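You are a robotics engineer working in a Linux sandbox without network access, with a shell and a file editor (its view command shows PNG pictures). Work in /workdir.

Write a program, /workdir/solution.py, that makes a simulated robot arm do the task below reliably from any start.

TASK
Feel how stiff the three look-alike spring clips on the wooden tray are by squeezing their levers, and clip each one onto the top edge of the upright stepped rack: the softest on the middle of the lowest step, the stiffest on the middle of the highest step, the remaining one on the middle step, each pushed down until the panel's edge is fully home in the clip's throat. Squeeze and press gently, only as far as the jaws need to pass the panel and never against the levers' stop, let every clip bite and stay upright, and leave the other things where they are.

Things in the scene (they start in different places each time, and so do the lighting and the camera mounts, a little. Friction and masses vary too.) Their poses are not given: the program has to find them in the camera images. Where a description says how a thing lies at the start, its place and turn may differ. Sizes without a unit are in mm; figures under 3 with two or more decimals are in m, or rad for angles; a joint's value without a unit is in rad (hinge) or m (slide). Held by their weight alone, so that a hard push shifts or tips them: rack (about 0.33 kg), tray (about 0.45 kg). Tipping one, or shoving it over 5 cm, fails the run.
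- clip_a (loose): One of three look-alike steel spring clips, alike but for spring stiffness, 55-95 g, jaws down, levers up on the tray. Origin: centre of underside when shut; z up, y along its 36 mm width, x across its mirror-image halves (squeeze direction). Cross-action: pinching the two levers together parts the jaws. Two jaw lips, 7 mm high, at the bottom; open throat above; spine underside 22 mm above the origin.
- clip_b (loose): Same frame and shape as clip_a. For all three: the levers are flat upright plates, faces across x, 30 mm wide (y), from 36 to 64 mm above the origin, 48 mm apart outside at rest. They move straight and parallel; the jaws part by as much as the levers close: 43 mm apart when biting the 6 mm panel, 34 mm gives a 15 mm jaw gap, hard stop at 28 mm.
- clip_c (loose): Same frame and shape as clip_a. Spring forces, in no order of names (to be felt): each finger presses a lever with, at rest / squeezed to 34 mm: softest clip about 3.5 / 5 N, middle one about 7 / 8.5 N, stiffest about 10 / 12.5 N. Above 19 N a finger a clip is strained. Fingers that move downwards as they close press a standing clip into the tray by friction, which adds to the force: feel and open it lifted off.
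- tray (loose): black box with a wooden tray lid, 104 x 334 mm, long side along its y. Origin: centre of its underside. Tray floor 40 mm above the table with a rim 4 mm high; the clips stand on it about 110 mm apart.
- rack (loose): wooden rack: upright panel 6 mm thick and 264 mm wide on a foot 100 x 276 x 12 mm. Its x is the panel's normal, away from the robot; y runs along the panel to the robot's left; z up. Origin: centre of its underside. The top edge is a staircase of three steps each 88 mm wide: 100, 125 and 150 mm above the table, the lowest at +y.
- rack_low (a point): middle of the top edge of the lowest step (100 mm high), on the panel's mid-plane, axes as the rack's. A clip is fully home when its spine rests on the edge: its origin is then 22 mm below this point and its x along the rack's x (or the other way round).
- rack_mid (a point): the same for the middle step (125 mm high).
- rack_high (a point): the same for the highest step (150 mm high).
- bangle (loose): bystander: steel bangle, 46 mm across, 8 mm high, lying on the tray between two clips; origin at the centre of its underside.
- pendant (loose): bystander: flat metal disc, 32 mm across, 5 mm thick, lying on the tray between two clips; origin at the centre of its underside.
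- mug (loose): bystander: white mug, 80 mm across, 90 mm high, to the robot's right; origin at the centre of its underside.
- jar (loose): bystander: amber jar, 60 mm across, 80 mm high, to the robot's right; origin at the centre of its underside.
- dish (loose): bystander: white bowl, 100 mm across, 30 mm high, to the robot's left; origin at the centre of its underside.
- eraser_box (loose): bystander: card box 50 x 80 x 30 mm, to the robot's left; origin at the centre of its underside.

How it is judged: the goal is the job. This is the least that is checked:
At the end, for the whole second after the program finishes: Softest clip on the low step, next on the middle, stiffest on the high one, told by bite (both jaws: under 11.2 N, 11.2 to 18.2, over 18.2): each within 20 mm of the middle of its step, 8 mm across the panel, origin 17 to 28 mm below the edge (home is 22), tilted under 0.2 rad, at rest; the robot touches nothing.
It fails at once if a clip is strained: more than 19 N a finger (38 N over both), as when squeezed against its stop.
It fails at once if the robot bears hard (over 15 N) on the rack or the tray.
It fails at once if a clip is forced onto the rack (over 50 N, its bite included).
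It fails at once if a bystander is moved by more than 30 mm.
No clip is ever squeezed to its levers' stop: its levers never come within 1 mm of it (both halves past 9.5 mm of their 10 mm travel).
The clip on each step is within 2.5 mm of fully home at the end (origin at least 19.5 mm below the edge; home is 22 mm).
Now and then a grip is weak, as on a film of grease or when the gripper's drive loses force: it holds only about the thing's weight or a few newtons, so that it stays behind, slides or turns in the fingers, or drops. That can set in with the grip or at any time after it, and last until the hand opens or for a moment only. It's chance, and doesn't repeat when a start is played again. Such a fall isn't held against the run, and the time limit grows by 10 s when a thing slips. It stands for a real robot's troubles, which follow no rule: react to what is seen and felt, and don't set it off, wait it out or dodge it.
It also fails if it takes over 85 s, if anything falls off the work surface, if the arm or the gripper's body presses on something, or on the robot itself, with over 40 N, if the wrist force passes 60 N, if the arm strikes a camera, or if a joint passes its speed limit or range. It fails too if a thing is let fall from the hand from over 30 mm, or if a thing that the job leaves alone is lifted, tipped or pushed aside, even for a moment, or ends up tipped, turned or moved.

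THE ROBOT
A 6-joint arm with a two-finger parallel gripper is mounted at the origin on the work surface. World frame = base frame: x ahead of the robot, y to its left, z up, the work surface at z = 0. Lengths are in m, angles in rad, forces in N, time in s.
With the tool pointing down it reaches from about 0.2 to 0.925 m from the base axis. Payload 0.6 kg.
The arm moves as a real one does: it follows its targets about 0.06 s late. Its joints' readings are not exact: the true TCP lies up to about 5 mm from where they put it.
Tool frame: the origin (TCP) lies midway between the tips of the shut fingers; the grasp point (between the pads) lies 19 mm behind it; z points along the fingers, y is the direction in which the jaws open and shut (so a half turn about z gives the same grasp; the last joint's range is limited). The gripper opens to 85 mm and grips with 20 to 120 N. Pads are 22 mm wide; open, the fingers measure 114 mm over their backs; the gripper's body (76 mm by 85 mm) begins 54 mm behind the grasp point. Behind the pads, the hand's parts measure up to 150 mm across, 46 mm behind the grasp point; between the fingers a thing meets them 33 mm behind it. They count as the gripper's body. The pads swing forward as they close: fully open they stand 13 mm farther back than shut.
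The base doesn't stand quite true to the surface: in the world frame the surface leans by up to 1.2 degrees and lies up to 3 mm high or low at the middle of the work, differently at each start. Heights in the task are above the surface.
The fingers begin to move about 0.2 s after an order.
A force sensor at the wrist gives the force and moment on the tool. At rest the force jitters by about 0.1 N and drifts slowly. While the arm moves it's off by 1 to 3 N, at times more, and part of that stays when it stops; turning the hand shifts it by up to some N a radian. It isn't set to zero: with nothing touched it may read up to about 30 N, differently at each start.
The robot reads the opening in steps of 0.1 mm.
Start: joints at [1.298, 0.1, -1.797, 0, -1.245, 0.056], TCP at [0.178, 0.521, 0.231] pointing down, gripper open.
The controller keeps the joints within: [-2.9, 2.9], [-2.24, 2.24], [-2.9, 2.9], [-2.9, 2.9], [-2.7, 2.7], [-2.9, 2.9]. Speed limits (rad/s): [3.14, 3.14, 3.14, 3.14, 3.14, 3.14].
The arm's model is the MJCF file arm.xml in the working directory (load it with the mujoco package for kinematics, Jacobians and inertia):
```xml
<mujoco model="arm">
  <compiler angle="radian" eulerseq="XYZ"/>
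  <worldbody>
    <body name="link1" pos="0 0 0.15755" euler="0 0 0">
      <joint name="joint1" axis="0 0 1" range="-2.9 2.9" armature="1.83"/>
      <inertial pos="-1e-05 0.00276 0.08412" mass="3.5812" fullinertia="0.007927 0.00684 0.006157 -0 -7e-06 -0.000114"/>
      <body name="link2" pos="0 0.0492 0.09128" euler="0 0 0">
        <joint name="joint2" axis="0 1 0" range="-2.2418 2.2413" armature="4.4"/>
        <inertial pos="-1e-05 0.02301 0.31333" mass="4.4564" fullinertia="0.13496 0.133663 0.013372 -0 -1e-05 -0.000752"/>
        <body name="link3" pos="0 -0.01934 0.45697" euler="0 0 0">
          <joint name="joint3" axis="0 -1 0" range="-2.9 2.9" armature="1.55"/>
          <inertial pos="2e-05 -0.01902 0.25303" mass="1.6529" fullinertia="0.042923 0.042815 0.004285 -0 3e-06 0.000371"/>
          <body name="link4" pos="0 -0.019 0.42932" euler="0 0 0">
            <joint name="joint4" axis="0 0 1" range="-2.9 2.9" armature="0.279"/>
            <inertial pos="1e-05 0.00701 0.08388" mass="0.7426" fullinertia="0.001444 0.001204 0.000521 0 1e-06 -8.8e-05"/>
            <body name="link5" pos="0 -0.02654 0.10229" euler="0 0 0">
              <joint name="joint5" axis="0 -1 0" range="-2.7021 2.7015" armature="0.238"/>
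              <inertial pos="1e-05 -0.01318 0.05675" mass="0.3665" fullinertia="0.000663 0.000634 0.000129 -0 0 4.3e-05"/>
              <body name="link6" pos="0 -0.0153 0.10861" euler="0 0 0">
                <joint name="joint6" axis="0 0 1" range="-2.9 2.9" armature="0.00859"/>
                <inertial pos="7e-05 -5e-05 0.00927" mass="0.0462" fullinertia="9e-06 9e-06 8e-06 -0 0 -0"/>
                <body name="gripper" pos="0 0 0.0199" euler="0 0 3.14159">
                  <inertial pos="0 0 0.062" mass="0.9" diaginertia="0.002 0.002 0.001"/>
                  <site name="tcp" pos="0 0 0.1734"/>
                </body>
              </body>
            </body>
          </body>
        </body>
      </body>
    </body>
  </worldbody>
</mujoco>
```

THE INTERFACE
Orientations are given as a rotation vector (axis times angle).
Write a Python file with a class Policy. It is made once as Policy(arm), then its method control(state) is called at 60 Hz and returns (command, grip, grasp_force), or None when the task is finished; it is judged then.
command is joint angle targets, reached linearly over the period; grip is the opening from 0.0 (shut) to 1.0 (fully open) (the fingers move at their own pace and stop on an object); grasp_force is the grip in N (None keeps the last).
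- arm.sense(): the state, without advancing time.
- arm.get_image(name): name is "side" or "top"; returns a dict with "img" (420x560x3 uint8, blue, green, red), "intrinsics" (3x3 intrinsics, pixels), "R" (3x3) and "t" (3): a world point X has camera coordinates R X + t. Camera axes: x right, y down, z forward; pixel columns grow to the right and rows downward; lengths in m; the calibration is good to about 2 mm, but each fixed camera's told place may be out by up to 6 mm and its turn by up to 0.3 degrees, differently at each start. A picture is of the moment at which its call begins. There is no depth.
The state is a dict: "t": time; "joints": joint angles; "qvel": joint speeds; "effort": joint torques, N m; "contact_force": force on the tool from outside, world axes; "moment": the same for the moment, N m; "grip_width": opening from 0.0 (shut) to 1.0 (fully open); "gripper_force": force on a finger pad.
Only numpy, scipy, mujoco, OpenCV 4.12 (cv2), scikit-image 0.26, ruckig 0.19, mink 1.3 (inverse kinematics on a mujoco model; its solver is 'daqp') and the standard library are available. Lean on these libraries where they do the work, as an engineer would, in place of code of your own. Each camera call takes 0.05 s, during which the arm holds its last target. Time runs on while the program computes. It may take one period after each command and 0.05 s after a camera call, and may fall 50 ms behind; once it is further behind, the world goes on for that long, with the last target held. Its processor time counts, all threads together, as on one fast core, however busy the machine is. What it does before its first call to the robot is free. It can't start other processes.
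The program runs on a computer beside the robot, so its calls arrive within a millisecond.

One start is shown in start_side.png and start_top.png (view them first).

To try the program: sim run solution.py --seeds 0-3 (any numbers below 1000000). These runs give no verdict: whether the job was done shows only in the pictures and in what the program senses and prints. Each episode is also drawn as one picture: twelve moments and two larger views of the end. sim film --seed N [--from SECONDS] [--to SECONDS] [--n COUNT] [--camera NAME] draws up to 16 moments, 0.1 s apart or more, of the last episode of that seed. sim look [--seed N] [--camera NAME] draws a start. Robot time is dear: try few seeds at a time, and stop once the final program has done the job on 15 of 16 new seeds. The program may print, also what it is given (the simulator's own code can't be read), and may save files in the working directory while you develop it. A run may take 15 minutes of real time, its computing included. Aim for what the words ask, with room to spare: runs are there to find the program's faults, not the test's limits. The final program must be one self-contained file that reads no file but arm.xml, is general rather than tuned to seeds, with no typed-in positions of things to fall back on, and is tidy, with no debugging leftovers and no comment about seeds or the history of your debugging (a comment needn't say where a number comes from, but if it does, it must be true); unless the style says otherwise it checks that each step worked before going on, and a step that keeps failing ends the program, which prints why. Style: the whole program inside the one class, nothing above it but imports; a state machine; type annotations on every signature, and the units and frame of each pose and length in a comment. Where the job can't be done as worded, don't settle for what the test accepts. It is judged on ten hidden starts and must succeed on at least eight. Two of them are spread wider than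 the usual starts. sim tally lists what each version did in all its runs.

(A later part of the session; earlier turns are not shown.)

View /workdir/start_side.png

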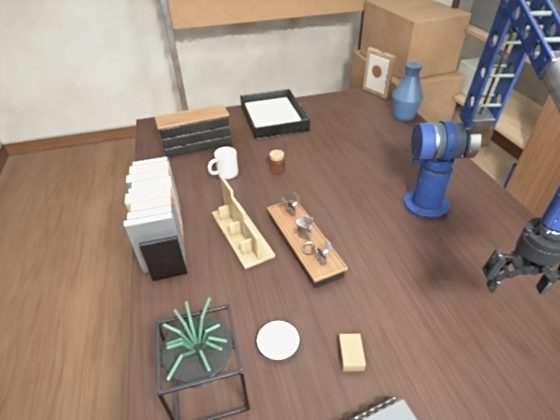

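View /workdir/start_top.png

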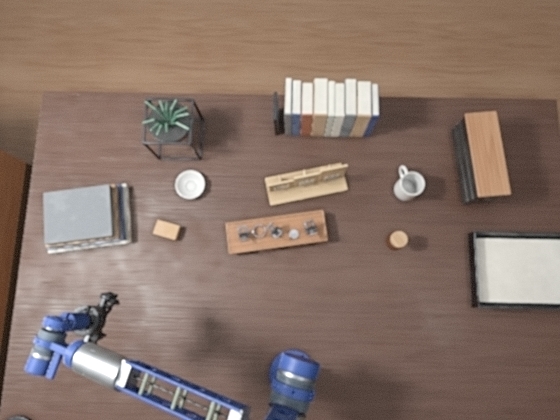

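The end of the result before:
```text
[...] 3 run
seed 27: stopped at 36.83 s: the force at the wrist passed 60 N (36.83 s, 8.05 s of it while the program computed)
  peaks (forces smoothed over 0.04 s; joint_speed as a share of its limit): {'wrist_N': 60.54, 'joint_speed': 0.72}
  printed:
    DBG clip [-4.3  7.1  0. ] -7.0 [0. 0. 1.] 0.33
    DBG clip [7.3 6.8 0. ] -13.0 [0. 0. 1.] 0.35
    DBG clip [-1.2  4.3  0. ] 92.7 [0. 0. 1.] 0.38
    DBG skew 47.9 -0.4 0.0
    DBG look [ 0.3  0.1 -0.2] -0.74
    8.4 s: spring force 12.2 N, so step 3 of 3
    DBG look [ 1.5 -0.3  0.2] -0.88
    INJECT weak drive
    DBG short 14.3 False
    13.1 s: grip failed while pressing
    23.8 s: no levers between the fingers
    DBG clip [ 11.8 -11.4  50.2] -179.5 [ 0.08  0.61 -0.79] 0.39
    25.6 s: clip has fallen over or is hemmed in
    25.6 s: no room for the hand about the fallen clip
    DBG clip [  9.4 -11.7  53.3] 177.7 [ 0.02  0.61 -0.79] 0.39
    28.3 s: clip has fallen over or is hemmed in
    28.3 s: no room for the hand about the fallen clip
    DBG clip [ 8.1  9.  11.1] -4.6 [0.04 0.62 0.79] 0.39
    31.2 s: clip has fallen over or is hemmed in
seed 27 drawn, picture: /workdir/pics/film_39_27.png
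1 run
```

```bash
cd /workdir; sim film --seed 27 --from 13 --to 36.8 --n 16; cat > dev/lost3.py <<'E'
from hv import *
for key,k in(('430.0128',1),('441.8472',1)):
    P,log,pics=restore(f'data/r_{key}.pkl');p=[p for p in pics[2:] if 'top' in p['pics']][k]
    P.state=p['state'];P.joints=P.state['joints'];P.hand=p['hand']
    c=P.clip=P._find_lost_clip({k:v.astype(np.float32) for k,v in p['pics'].items()});print((np.linalg.inv(P.tray)@c).round(3))
    print('   ',[(int(s*1e3),int(np.degrees(np.arccos(g[2,2]))),round(float(P._clearance(c@g,s+.016))*1e3),P._can_follow([P._raised(c@g,.2),c@g])) for g,s in P._grips()[:] if (c@g)[2,2]>.45 and P._clearance(c@g,s+.016)>-.006])
    for l in log[::25]:
        if 17<l['t']<27: print('%.1f'%l['t'],(l['hand'][:3,3]*1e3).round(),'tilt%.0f w%.1f F%.1f'%(np.degrees(np.arccos(l['hand'][2,2])),l['grip_width']*85,l['gripper_force']),(l['contact_force']-log[0]['contact_force']).round(1))
E
python3 dev/lost3.py; ls -t pics | head -1
```

```text
picture: /workdir/pics/part_0_27.png
DBG clip [ 5.2 11.9 15.4] -45.8 [-0.13  0.99  0.  ] 0.38
[[ 0.763  0.105 -0.637  0.025]
 [-0.632 -0.082 -0.771  0.085]
 [-0.133  0.991  0.004  0.055]
 [ 0.     0.     0.     1.   ]]
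    []
17.1 [264. 396. 243.] tilt3 w64.0 F0.0 [ 0.9 -0.8 -0.2]
17.5 [372. 243. 242.] tilt7 w64.0 F0.0 [ 1.5 -4.6 -0.7]
17.9 [480.  89. 241.] tilt11 w64.0 F0.0 [ 0.3 -2.2 -1.8]
18.3 [561. -27. 240.] tilt14 w64.0 F0.0 [-0.1 -2.5  0.1]
18.7 [565. -32. 218.] tilt14 w64.0 F0.0 [-0.2 -0.3  2. ]
19.1 [565. -33. 117.] tilt14 w64.0 F0.0 [ 0.4 -3.1 -1. ]
19.6 [564. -32. 111.] tilt14 w64.0 F0.0 [ 0.3 -0.9  0.2]
20.0 [562. -29.  98.] tilt14 w64.0 F0.0 [ 0.6 -0.6  0.1]
20.4 [560. -27.  88.] tilt14 w64.0 F0.0 [-0.2 -1.1 -0.3]
20.8 [560. -27.  86.] tilt14 w64.0 F0.0 [-0.1 -0.7 -0. ]
21.2 [559. -26.  80.] tilt14 w64.0 F0.0 [-0.2 -0.8 -0.7]
21.6 [558. -25.  76.] tilt14 w64.0 F0.0 [ 0.1 -0.9 -0.4]
22.1 [558. -25.  76.] tilt14 w60.5 F0.0 [ 0.  -1.  -0.5]
22.5 [558. -25.  76.] tilt14 w50.2 F0.0 [-0.1 -0.7 -0.7]
22.9 [558. -25.  77.] tilt14 w44.2 F9.1 [ 0.2 -0.4 -0. ]
23.3 [558. -25. 179.] tilt14 w44.1 F0.0 [ 3.9 -1.5  0.3]
23.7 [559. -24. 240.] tilt14 w44.1 F0.0 [-0.3 -0.7 -0.6]
24.1 [526. -28. 240.] tilt13 w44.1 F0.0 [ 2.2 -2.6  1.1]
24.6 [469. -34. 240.] tilt34 w44.1 F0.0 [ 1.6 -0.8 -0. ]
25.0 [417. -40. 240.] tilt57 w44.1 F0.0 [-0.1 -0.9 -0.4]
25.4 [410. -41. 230.] tilt60 w44.1 F0.0 [-0.8 -0.3 -0.2]
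25.8 [409. -42. 104.] tilt60 w44.1 F0.0 [-2.2  0.5 -3.7]
26.2 [409. -42.  66.] tilt60 w44.1 F0.0 [-0.7 -0.2 -1.2]
26.6 [409. -42.  61.] tilt60 w44.1 F0.0 [-0.3 -0.6 -1.4]
DBG clip [-8.4 15.1 24.5] 41.3 [ 0.38  0.92 -0.07] 0.19
[[ 0.688 -0.233  0.688 -0.054]
 [ 0.619 -0.306 -0.723  0.061]
 [ 0.379  0.923 -0.066  0.065]
 [ 0.     0.     0.     1.   ]]
    [(48, 135, -3, False), (48, 135, -3, False), (48, 119, -3, False), (48, 119, -3, False), (48, 105, -3, False), (48, 105, -3, True), (48, 90, -4, False), (48, 90, -4, True), (48, 135, 1, False), (48, 135, 1, False), (48, 119, 2, False), (48, 119, 2, False), (48, 105, 2, False), (48, 105, 2, True), (48, 90, 1, False), (48, 90, 1, True), (48, 75, -3, False), (48, 75, -3, True), (48, 59, -6, False), (48, 59, -6, True)]
17.2 [237. 357. 243.] tilt10 w64.0 F0.0 [1.2 1.6 1.1]
17.6 [301. 181. 242.] tilt19 w64.0 F0.0 [-0.4 -1.2 -1.3]
18.0 [366.   5. 241.] tilt27 w64.0 F0.0 [0.7 4.  0.3]
18.4 [ 410. -116.  240.] tilt31 w64.0 F0.0 [ 0.7  0.1 -1.1]
18.9 [ 411. -119.  209.] tilt31 w64.0 F0.0 [1.6 1.5 1.3]
19.3 [ 409. -119.  100.] tilt31 w64.0 F0.0 [-0.4 -0.4 -1.1]
19.7 [ 411. -120.   94.] tilt31 w64.0 F0.0 [-0.4  0.6  0.8]
20.1 [ 418. -122.   82.] tilt31 w64.0 F0.0 [ 0.8 -0.   0.5]
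20.5 [ 423. -123.   73.] tilt31 w64.0 F0.0 [0.5 0.4 0.2]
20.9 [ 424. -123.   71.] tilt31 w64.0 F0.0 [-0.3  0.5  0.3]
21.4 [ 427. -124.   66.] tilt31 w64.0 F0.0 [ 0.1  0.1 -0.3]
21.8 [ 429. -125.   62.] tilt31 w64.0 F3.6 [-3.1  1.2  6.5]
22.2 [ 429. -125.   62.] tilt31 w64.0 F3.6 [-3.1  1.3  6.6]
22.6 [ 409. -119.   96.] tilt31 w64.0 F0.0 [-1.2  2.2  1.9]
23.0 [ 410. -119.  147.] tilt31 w64.0 F0.0 [ 1.  -1.2 -2.1]
23.4 [ 411. -119.  240.] tilt31 w64.0 F0.0 [0.2 0.3 1.6]
23.9 [397. -81. 240.] tilt30 w80.8 F0.0 [0.1 0.5 0.3]
24.3 [336.  86. 241.] tilt24 w85.0 F0.0 [-0.5 -1.5 -1.2]
24.7 [272. 262. 242.] tilt15 w85.0 F0.0 [ 0.1  0.4 -3. ]
25.1 [207. 438. 243.] tilt5 w85.0 F0.0 [ 0.4  1.6 -0.7]
25.5 [177. 520. 244.] tilt0 w85.0 F0.0 [-0.6  1.4 -0.9]
part_0_27.png
```

View /workdir/pics/part_0_27.png

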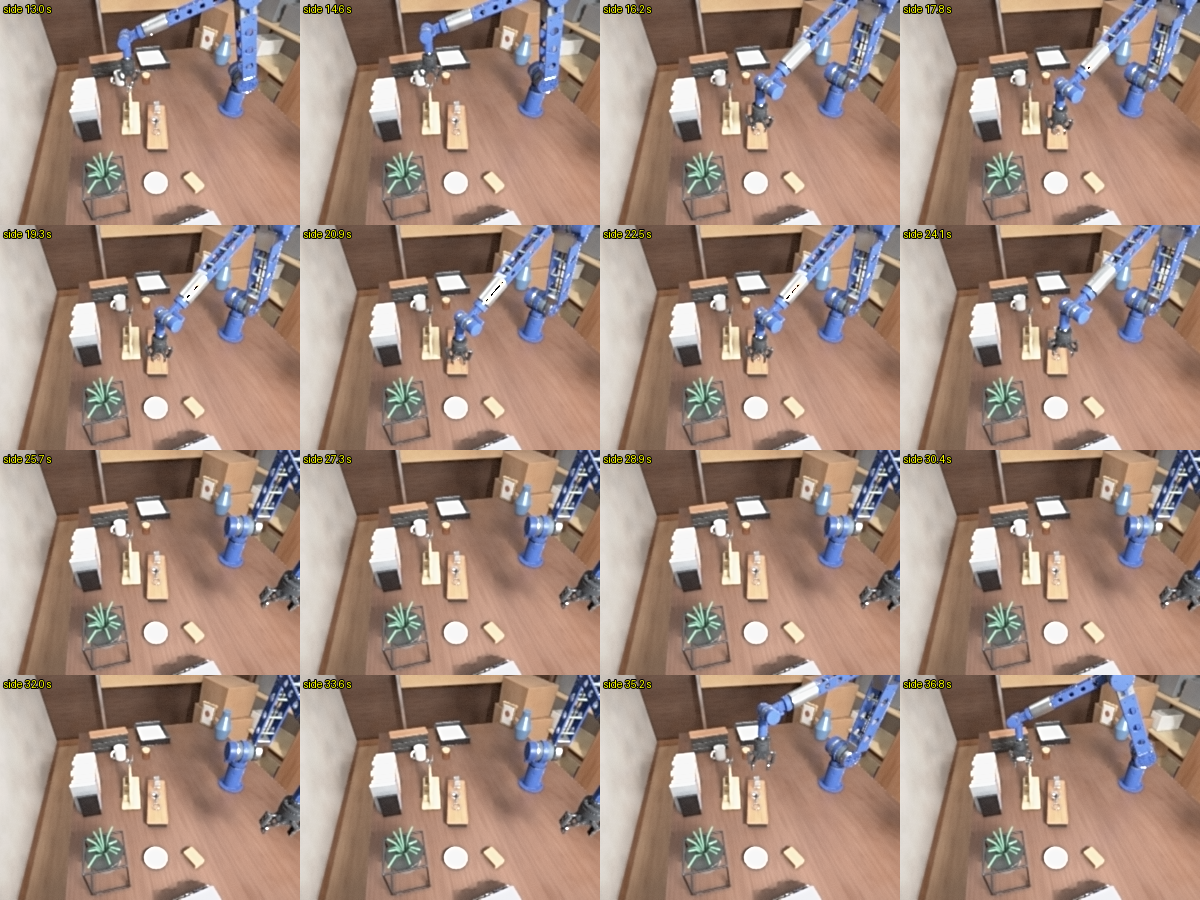

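```bash
cd /workdir; python3 - <<'E'
import sys;sys.path.insert(0,'dev');from ed import Ed
e=Ed()
e.fn('_empty','''
    def _empty(self) -> bool:
        """Whether nothing holds the fingers apart; a lever may still lean on one pad."""
        arrived = self._width() < self.opening + 0.0015
        return self.state["gripper_force"] < (self.HELD_FORCE if arrived else 0.1)
''')
e.fn('_regrip','''
    def _regrip(self) -> Steps:
        """After a slip at the step: tells a clip in the hand from one on the panel."""
        yield from self._set_opening(self.HOLD_OPENING, 0.03)
        if not self._empty():
            return "put_back"
        yield from self._set_opening(self.LOOSE_OPENING, 0.08)
        return "unclip"

    def _unclip(self) -> Steps:
        """Takes a clip that may have caught the panel below the open fingers."""
        depth = self._height_over(self._over_edge(self.hand[:3, 3], 0.006 - self.THROAT_DEPTH))
        if depth > 0:
            yield from self._advance(depth, 0.03, 4.0)
        yield from self._set_opening(self.LEVER_SPAN, 0.08, settle=0)
        yield from self._set_opening(self.PASS_OPENING, 0.025)
        if self._empty():
            yield from self._let_go()
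            return self._retry("clip dropped", "search")
        return "put_back"
''')
e.rep('''"regrip": self._regrip, "put_back"''','''"regrip": self._regrip, "unclip": self._unclip, "put_back"''')
e.rep("After a slip, regrip, put_back, search and stand_up lead back into it.","After a slip, regrip, unclip, put_back, search and stand_up lead back to it.")
e.rep('''    def _within_wrist_range''','''    def _over_edge(self, point: np.ndarray, gap: float) -> np.ndarray:
        """Hand pose (world) with the jaws gap (m) above the edge nearest a point (world)."""
        along = self._apply(np.linalg.inv(self.rack), point)[1]
        edge = self.STEP_POINTS[np.abs(self.STEP_POINTS[:, 1] - along).argmin(), 2]
        return self.rack @ self._pose([0, along, edge + gap + self.GRIP_HEIGHT])

    def _within_wrist_range''')
e.rep('''        clip = self._find_lost_clip(pictures)
''','''        place, on_panel, ignored = self._spot_lost_clip(pictures)
        if on_panel:
            self.opening = self.WIDE_OPENING
            yield from self._travel(self._over_edge(place, 0.045))
            return self._retry("clip caught on the panel", "unclip")
        clip = self._find_clip(pictures, ignored, self._support(place), fallen=True)
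''')
e.fn('_find_lost_clip','''
    def _spot_lost_clip(self, pictures: dict) -> tuple:
        """Looks for the metal that nothing known accounts for.

        Returns its place (m, world), whether that is on the panel's edge, and
        masks of what is in the way of a closer look, by camera.
        """
        others = [self._apply(clip, self._block((-28, -22, 0), (28, 22, 68))) for clip in self._other_clips()]
        middle = (self.tray[:3, 3] + self.rack[:3, 3]) / 2
        ground = middle + list(itertools.product(np.arange(-0.28, 0.28, 0.005),
                                                 np.arange(-0.3, 0.3, 0.005), (0.025, 0.065)))
        edge = self._apply(self.rack, np.array([
            point + [0, along, 0.015] for point in self.STEP_POINTS for along in np.arange(-0.04, 0.041, 0.004)]))
        places, score, ignored = np.r_[ground, edge], 0.0, {}
        for name, camera in self.cameras.items():
            ignored[name] = np.maximum(self.jewellery[name], self._silhouette(camera, others))
            metal = self._new_metal(pictures[name], self.scenery[name]) * (1 - ignored[name])
            score = score + np.sqrt(self._sample(self._blur(metal, 4), self._project(camera, places), 1))
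        best = int(np.argmax(score))
        to_rack = np.linalg.inv(self.rack)
        for name, camera in self.cameras.items():
            if self._apply(to_rack, self._eye(camera))[0] * self._apply(to_rack, places[best])[0] < 0:
                panel = self._silhouette(camera @ self.rack, self.rack_solid[1:])
                ignored[name] = np.maximum(ignored[name], panel)
        return places[best], best >= len(ground), ignored
''')
e.rep("+ 0.016, 0.014, going=still_there","+ 0.014, 0.014, going=still_there")
e.rep('''            yield from self._move(waypoint, 0.35)
        yield from self._advance(0.024, 0.014, direction=-self.table[:3, 2])
        delivered = not self._empty()
''','''            yield from self._move(waypoint, 0.35)
            if self._empty():
                yield from self._move(self._raised(self.hand, self.CEILING - self.hand[2, 3]))
                return self._retry("clip dropped", "search")
        yield from self._advance(0.024, 0.014, direction=-self.table[:3, 2])
''')
e.rep('''        if not delivered:
            return self._retry("clip dropped", "search")
''','')
e.rep("run_in, ceiling, least_gap = 0.04, 0.24, 0.0015","run_in, least_gap = 0.05, 0.0015")
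e.rep("ceiling - pose[2, 3]","self.CEILING - pose[2, 3]")
e.rep('''while lining up
''','''while lining up
    CEILING = 0.24          # world z (m) at which a leaning hand clears everything
''')
e.rep('''

    @staticmethod
    def _first(item: tuple) -> float:
        return item[0]
''','\n')
e.s=e.s.replace("key=self._first","key=itemgetter(0)").replace("import itertools\n","import itertools\nfrom operator import itemgetter\n")
e.save()
E
cat >> dev/hv.py <<'E'
def _flc(P,pp):
    pl,on,ig=P._spot_lost_clip(pp);print('spot',on,P._apply(np.linalg.inv(P.rack),pl).round(3));return P._find_clip(pp,ig,P._support(pl),fallen=True)
Policy._find_lost_clip=_flc
E
OMP_NUM_THREADS=1 python3 dev/lost.py
cat solution.py dev/hook.py > dev/t2.py; cat >> dev/t2.py <<'E'
    weak=False; used=False; low=False; skipped=False
    def _reach(s):
        r=yield from super()._reach()
        if len(s.waiting)==1 and not s.low:
            s.low=True;print('INJECT low');yield from s._move(s._raised(s.hand,.010))
        return r
    def _unclip(s):
        if not s.skipped and s.tray[0,3]*1e4%2<2 and SKIP:
            s.skipped=True;print('INJECT left on panel');yield from s._let_go();return 'search'
        return (yield from super()._unclip())
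_B2=Policy
class Policy(_B2):
    def control(s,st):
        r=super().control(st)
        if r is None: return r
        if not s.used and s.cameras and s.opening<.035 and st['gripper_force']>2 and np.linalg.norm(s.hand[:3,3]-s._over_step(-.008)[:3,3])<.004:
            s.used=s.weak=True;print('INJECT weak drive')
        if s.weak and s.opening>.05: s.weak=False
        if s.weak: return r[0],.0477/.085,r[2]
        return r
SKIP=True
E
sim run dev/t2.py --seeds 27-28 | grep -v -e agree -e "DBG hand" -e adjust -e "DBG rack"
```

```text
spot False [-0.044  0.026  0.065]
DBG clip [-6.1 -7.  56.5] -160.3 [-0.29 -0.   -0.96] 0.18
   2.74 0.02 None
spot False [-0.179 -0.059  0.064]
DBG clip [ 3.4  3.3 -5.1] 60.9 [ 0.04 -0.05  1.  ] 0.27
   2.65 0.06 (0.048, np.float64(0.83), np.float64(1.0))
spot False [-0.026 -0.087  0.062]
DBG clip [12.9 -1.5  1.8] 13.9 [0.07 0.06 1.  ] 0.23
   2.65 0.05 (0.048, np.float64(1.0), np.float64(1.0))
spot False [-0.058  0.008  0.025]
DBG clip [ 43.  -13.8  20.9] 15.2 [ 1.   -0.04  0.07] 0.19
   2.6 0.06 (0.036, np.float64(0.9), np.float64(1.0))
spot False [-0.16  -0.043  0.064]
DBG clip [  3.3 -46.2  22.7] -65.8 [ 0.89 -0.17  0.42] 0.38
   2.74 0.04 (0.036, np.float64(0.92), np.float64(1.0))
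spot False [-0.14  -0.121  0.063]
DBG clip [ 4.6  3.2 29.8] -163.4 [-0.1   0.96 -0.26] 0.68
   2.69 0.04 (0.048, np.float64(0.87), np.float64(-0.01))
spot False [ 0.068 -0.095  0.025]
DBG clip [-43.7  -3.7  14.7] 148.4 [0.99 0.07 0.11] 0.14
   2.62 0.01 None
spot False [-0.061 -0.139  0.025]
DBG clip [-11.3  29.8  12.9] -52.8 [-0.94  0.07  0.32] 0.22
   2.71 0.01 None
spot False [-0.09  -0.22   0.065]
DBG clip [ -4.9 -24.6  10.7] -176.4 [-0.03  0.99  0.16] 0.41
   2.66 0.05 (0.048, np.float64(0.93), np.float64(1.0))
seed 27: stopped at 85.00 s: out of time (85.0 s, 1.13 s of it while the program computed)
  peaks (forces smoothed over 0.04 s; joint_speed as a share of its limit): {'wrist_N': 9.8, 'joint_speed': 0.72}
  printed:
    DBG clip [-4.5  6.9  0. ] -6.2 [0. 0. 1.] 0.33
    DBG clip [6.8 6.9 0. ] -11.5 [0. 0. 1.] 0.35
    DBG clip [-1.2  4.2  0. ] 92.8 [0. 0. 1.] 0.38
    DBG skew 47.9 -0.4 0.0
    DBG look [-0.4 -0.1  0.2] -0.6
    8.3 s: spring force 12.2 N, so step 3 of 3
    DBG look [ 1.8 -0.3  0.2] -0.9
    INJECT weak drive
    DBG short 14.3 False
    13.0 s: grip failed while pressing
    INJECT left on panel
    20.1 s: clip caught on the panel
    DBG skew 47.4 -1.5 0.0
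    DBG look [-0.1 -0.7  0.6] -0.59
    33.7 s: spring force 12.2 N, so step 3 of 3
    DBG look [ 1.6 -0.4  0.4] -0.66
    DBG short -1.0 True
    DBG given -1.1 0.0
    INJECT low
    DBG skew 47.4 -1.5 0.0
    DBG look [ 1.3  0.6 -0.9] 0.2
    48.6 s: spring force 8.3 N, so step 2 of 3
    DBG look [ 1.8  0.9 -1.5] -0.12
    DBG short 9.0 True
    53.3 s: clip shifted in the fingers
    DBG skew 47.4 -1.5 0.0
    DBG look [ 1.5  0.3 -0.7] -0.2
    61.5 s: spring force 8.3 N, so step 2 of 3
    DBG look [ 1.2 -0.2  0.2] -1.77
    DBG short -0.2 True
    DBG given -0.5 0.0
    DBG skew 47.9 -0.4 0.0
    DBG look [ 1.  -2.9  2.9] -0.07
    75.8 s: spring force 4.7 N, so step 1 of 3
    DBG look [ 1.1  0.  -0.2] -0.73
    DBG short 0.4 True
    DBG given 0.1 0.0
seed 28: ran (76.73 s, 1.48 s of it while the program computed)
  peaks (forces smoothed over 0.04 s; joint_speed as a share of its limit): {'wrist_N': 10.72, 'joint_speed': 0.72}
  printed:
    DBG clip [-2.4 -1.1  0. ] 10.9 [0. 0. 1.] 0.23
    DBG clip [ 8.5 -4.7  0. ] 5.1 [0. 0. 1.] 0.3
    DBG clip [3.2 4.6 0. ] 14.2 [0. 0. 1.] 0.29
    DBG skew 48.1 0.4 0.0
    DBG look [ 2.3 -4.4  3. ] -0.64
    8.4 s: spring force 8.3 N, so step 2 of 3
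    DBG look [-0.6  0.6 -0.7] -0.54
    INJECT weak drive
    DBG short 14.5 False
    12.7 s: grip failed while pressing
    INJECT left on panel
    19.2 s: clip caught on the panel
    DBG skew 47.4 -1.5 0.0
    DBG look [ 1.2 -4.1  3.2] -0.58
    32.3 s: spring force 8.3 N, so step 2 of 3
    DBG look [-0.7  0.4 -0.4] -0.2
    DBG short -1.6 True
    DBG given 0.0 0.0
    INJECT low
    DBG skew 47.4 -1.5 0.0
    DBG look [ 1.1 -3.3  3. ] 0.84
    46.6 s: clip slid on lifting
    DBG skew 47.4 -1.5 0.0
    DBG look [ 0.7 -2.9  2.8] 0.01
    51.7 s: spring force 12.2 N, so step 3 of 3
    DBG look [ 0.   0.6 -0.8] -0.48
    DBG short -1.3 True
    DBG given 0.7 0.0
    DBG skew 47.4 -1.5 0.0
    DBG look [ 1.5 -3.1  3.2] -0.57
    65.7 s: spring force 4.7 N, so step 1 of 3
    DBG look [-1.1 -0.5  0.6] -0.93
    DBG short -1.0 True
    DBG given 0.0 0.0
    All three clips are home.
    saved 436.8412
seed 27 drawn, picture: /workdir/pics/film_41_27.png
seed 28 drawn, picture: /workdir/pics/film_41_28.png
2 run
```

```bash
cd /workdir; python3 - <<'E'
import sys;sys.path.insert(0,'dev');from ed import Ed
e=Ed()
e.rep("        self.last_turn = 0.0              # last correction of the grip's yaw, rad\n","        self.touches: list = []           # skewed pinches: hand's yaw on the clip (rad), opening (m)\n")
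e.rep("        self.last_turn = 0.0\n","        self.touches = []\n",2)
a=e.s.index("        skew = (touch - self.LEVER_SPAN)");b=e.s.index("    def _feel(")
e.s=e.s[:a]+'''        square = touch < self._span_askew(self.MAX_SKEW)
        print("DBG skew", round(touch * 1e3, 1))
        if square and self._holding():
            yaw = self._yaw(np.linalg.inv(self.clip) @ self.hand)
            self.clip = self.clip @ self._turn([0, 0, yaw])
            return "feel"
        yield from self._set_opening(self.LOOSE_OPENING, 0.08)
        if square:
            return self._retry("no firm hold on the levers", "pinch")
        # One touch doesn't tell which way, so take the yaw that explains them all.
        self.touches.append((self._yaw(np.linalg.inv(self.clip) @ self.hand), touch))
        yaws = np.linspace(-0.6, 0.6, 121)
        errors = sum(2**index * (self._span_askew(yaws - tried) - opening)**2
                     for index, (tried, opening) in enumerate(self.touches))
        yield from self._move(self.hand @ self._turn([0, 0, yaws[errors.argmin()] - self.touches[-1][0]]))
        return self._retry("clip askew between the pads", "pinch")

'''+e.s[b:]
e.rep('''    @staticmethod
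    def _between(''','''    @staticmethod
    def _yaw(pose: np.ndarray) -> float:
        """Heading (rad) of a pose's x axis."""
        return np.arctan2(pose[1, 0], pose[0, 0])

    @staticmethod
    def _between(''')
e.rep("[0, 0, np.arctan2(clip[1, 0], clip[0, 0])]","[0, 0, self._yaw(clip)]")
e.rep('''    def _pad_setback(''','''    def _span_askew(self, skew: np.ndarray | float) -> np.ndarray:
        """Opening (m) at which the pads' edges or the levers' corners touch, by skew (rad)."""
        cos, sin = np.cos(skew), np.abs(np.sin(skew))
        return np.minimum((self.LEVER_SPAN + self.PAD_WIDTH * sin) / cos,
                          self.LEVER_SPAN * cos + self.LEVER_WIDTH * sin)

    def _pad_setback(''')
e.rep("    LEVER_SPAN = 0.048\n","    LEVER_SPAN = 0.048\n    LEVER_WIDTH = 0.030\n")
e.rep("MAX_SKEW = 0.07 ","MAX_SKEW = 0.05 ")
e.rep("        self.seatings.append(short)\n","        self.seatings = [short] if expected else [*self.seatings, short]\n")
e.rep("agreeing.mean() > 0.6","agreeing.mean() > 0.5")
e.save()
E
mkdir -p data/g; sed -e "s#'data/g_%.4f.pkl'#'data/g/%.5f.pkl'#" -e '/print/d' -e "/for n in ('side','top'):\$/{n;/i=d/d}" dev/grab.py > /dev/null
cat > dev/grab2.py <<'E'
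import pickle
class Policy:
    def __init__(s, arm): s.arm=arm
    def control(s, st):
        d={n:[s.arm.get_image(n) for i in range(3)] for n in ('side','top')}
        pickle.dump(d,open('data/g/%.5f.pkl'%d['top'][0]['t'][0],'wb'))
E
sim run dev/grab2.py --seeds 100-139 | tail -1
cat > dev/off2.py <<'E'
from hv import *
class A:
    def __init__(s,d):s.d=d;s.i=0
    def get_image(s,n): s.i+=1;return s.d[n][s.i%len(s.d[n])]
L=[]
for f in sorted(glob.glob('data/g/*')):
    P=Policy(A(pickle.load(open(f,'rb'))))
    P.cameras,pics=P._take_pictures(P.CAMERAS,3);o=P._find_tray_and_rack(pics)
    if o is None: print('FAIL',f);continue
    P._adjust_cameras(o,P._pose([.5,0,.1]),{});P._model_scenery(pics);P._mark_jewellery(pics['top'])
    print('POSE',P.tray[:2,3].round(2),round(P._yaw(P.tray),2),P.rack[:2,3].round(2),round(P._yaw(P.rack),2))
    for s in(1,0,-1):
        c=P._find_clip(pics,P.jewellery,P.tray@P._pose([0,s*.11,.04]))
        if c is None: print('FAIL',f,s);continue
        G=[]
        for n in P.CAMERAS:
            cam=P.cameras[n];o=np.int32(P._project(cam,P._apply(c,P.CLIP_MIDDLE)))-13
            g=cv2.resize(pics[n][o[1]:o[1]+27,o[0]:o[0]+27],None,fx=4,fy=4,interpolation=cv2.INTER_CUBIC)
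            for b in P._apply(c,P.clip_solid[4:6]): cv2.polylines(g,[cv2.convexHull(np.int32(((P._project(cam,b)-o+.5)*4-.5)*16))],True,(0,200,0),1,8,4)
            G.append(g)
        L.append(np.hstack(G))
cv2.imwrite('/tmp/a.png',grid(L,9))
E
OMP_NUM_THREADS=1 python3 dev/off2.py > /tmp/o.txt; grep FAIL /tmp/o.txt; grep agree /tmp/o.txt | sort | head -4; grep "DBG clip" /tmp/o.txt | awk '{print $NF}' | sort | tail -4; grep POSE /tmp/o.txt | paste - -
```

View /tmp/a.png

```text
40 run
DBG agree 0.69 133
DBG agree 0.73 154
DBG agree 0.79 156
DBG agree 0.8 140
0.48
0.48
0.48
0.63
POSE [ 0.5  -0.09] 0.14 [ 0.67 -0.02] 0.24	POSE [0.48 0.11] -0.02 [ 0.64 -0.07] -0.13
POSE [ 0.52 -0.07] -0.14 [0.7  0.02] 0.0	POSE [0.55 0.09] 0.0 [0.69 0.05] 0.18
POSE [0.49 0.03] -0.01 [0.65 0.  ] 0.21	POSE [0.53 0.15] 0.04 [0.68 0.1 ] -0.04
POSE [ 0.44 -0.03] 0.17 [ 0.62 -0.06] 0.0	POSE [0.53 0.11] 0.35 [0.71 0.04] 0.08
POSE [ 0.43 -0.03] 0.03 [0.59 0.11] 0.16	POSE [ 0.42 -0.13] -0.47 [0.62 0.12] 0.01
POSE [ 0.46 -0.07] -0.03 [ 0.59 -0.16] 0.2	POSE [ 0.44 -0.18] -0.42 [ 0.67 -0.02] -0.06
POSE [0.49 0.05] 0.33 [0.69 0.06] -0.16	POSE [0.51 0.07] 0.24 [ 0.68 -0.07] 0.17
POSE [ 0.47 -0.04] 0.29 [ 0.65 -0.06] -0.06	POSE [0.49 0.05] 0.02 [0.65 0.02] 0.23
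POSE [0.43 0.03] -0.01 [0.67 0.  ] -0.12	POSE [ 0.44 -0.06] -0.1 [0.69 0.07] -0.11
POSE [0.47 0.13] 0.59 [ 0.71 -0.05] 0.03	POSE [0.51 0.05] 0.01 [ 0.67 -0.02] 0.22
POSE [ 0.52 -0.14] -0.38 [0.7  0.04] 0.0	POSE [ 0.46 -0.15] -0.46 [ 0.67 -0.04] -0.14
POSE [0.45 0.04] -0.01 [0.59 0.03] 0.04	POSE [0.47 0.04] -0.21 [0.65 0.02] -0.07
POSE [ 0.57 -0.15] 0.2 [0.69 0.01] 0.08	POSE [0.58 0.13] 0.3 [ 0.49 -0.13] -0.05
POSE [0.51 0.09] 0.39 [0.7  0.03] 0.02	POSE [0.48 0.  ] -0.4 [ 0.65 -0.05] 0.02
POSE [0.55 0.07] 0.15 [0.69 0.02] 0.1	POSE [ 0.49 -0.12] -0.01 [ 0.66 -0.07] -0.06
POSE [ 0.5 -0.1] 0.08 [0.66 0.05] -0.15	POSE [ 0.55 -0.06] -0.14 [ 0.69 -0.12] -0.21
POSE [0.54 0.13] -0.19 [0.69 0.12] 0.05	POSE [0.45 0.11] 0.15 [ 0.65 -0.13] 0.15
POSE [ 0.53 -0.07] 0.09 [ 0.7 -0. ] -0.16	POSE [ 0.5  -0.04] -0.28 [ 0.66 -0.01] -0.07
POSE [0.41 0.14] 0.64 [ 0.66 -0.06] 0.22	POSE [ 0.48 -0.02] -0.52 [ 0.61 -0.16] -0.24
POSE [ 0.48 -0.12] -0.2 [0.66 0.13] -0.07	POSE [0.54 0.13] 0.2 [ 0.64 -0.19] 0.21
```

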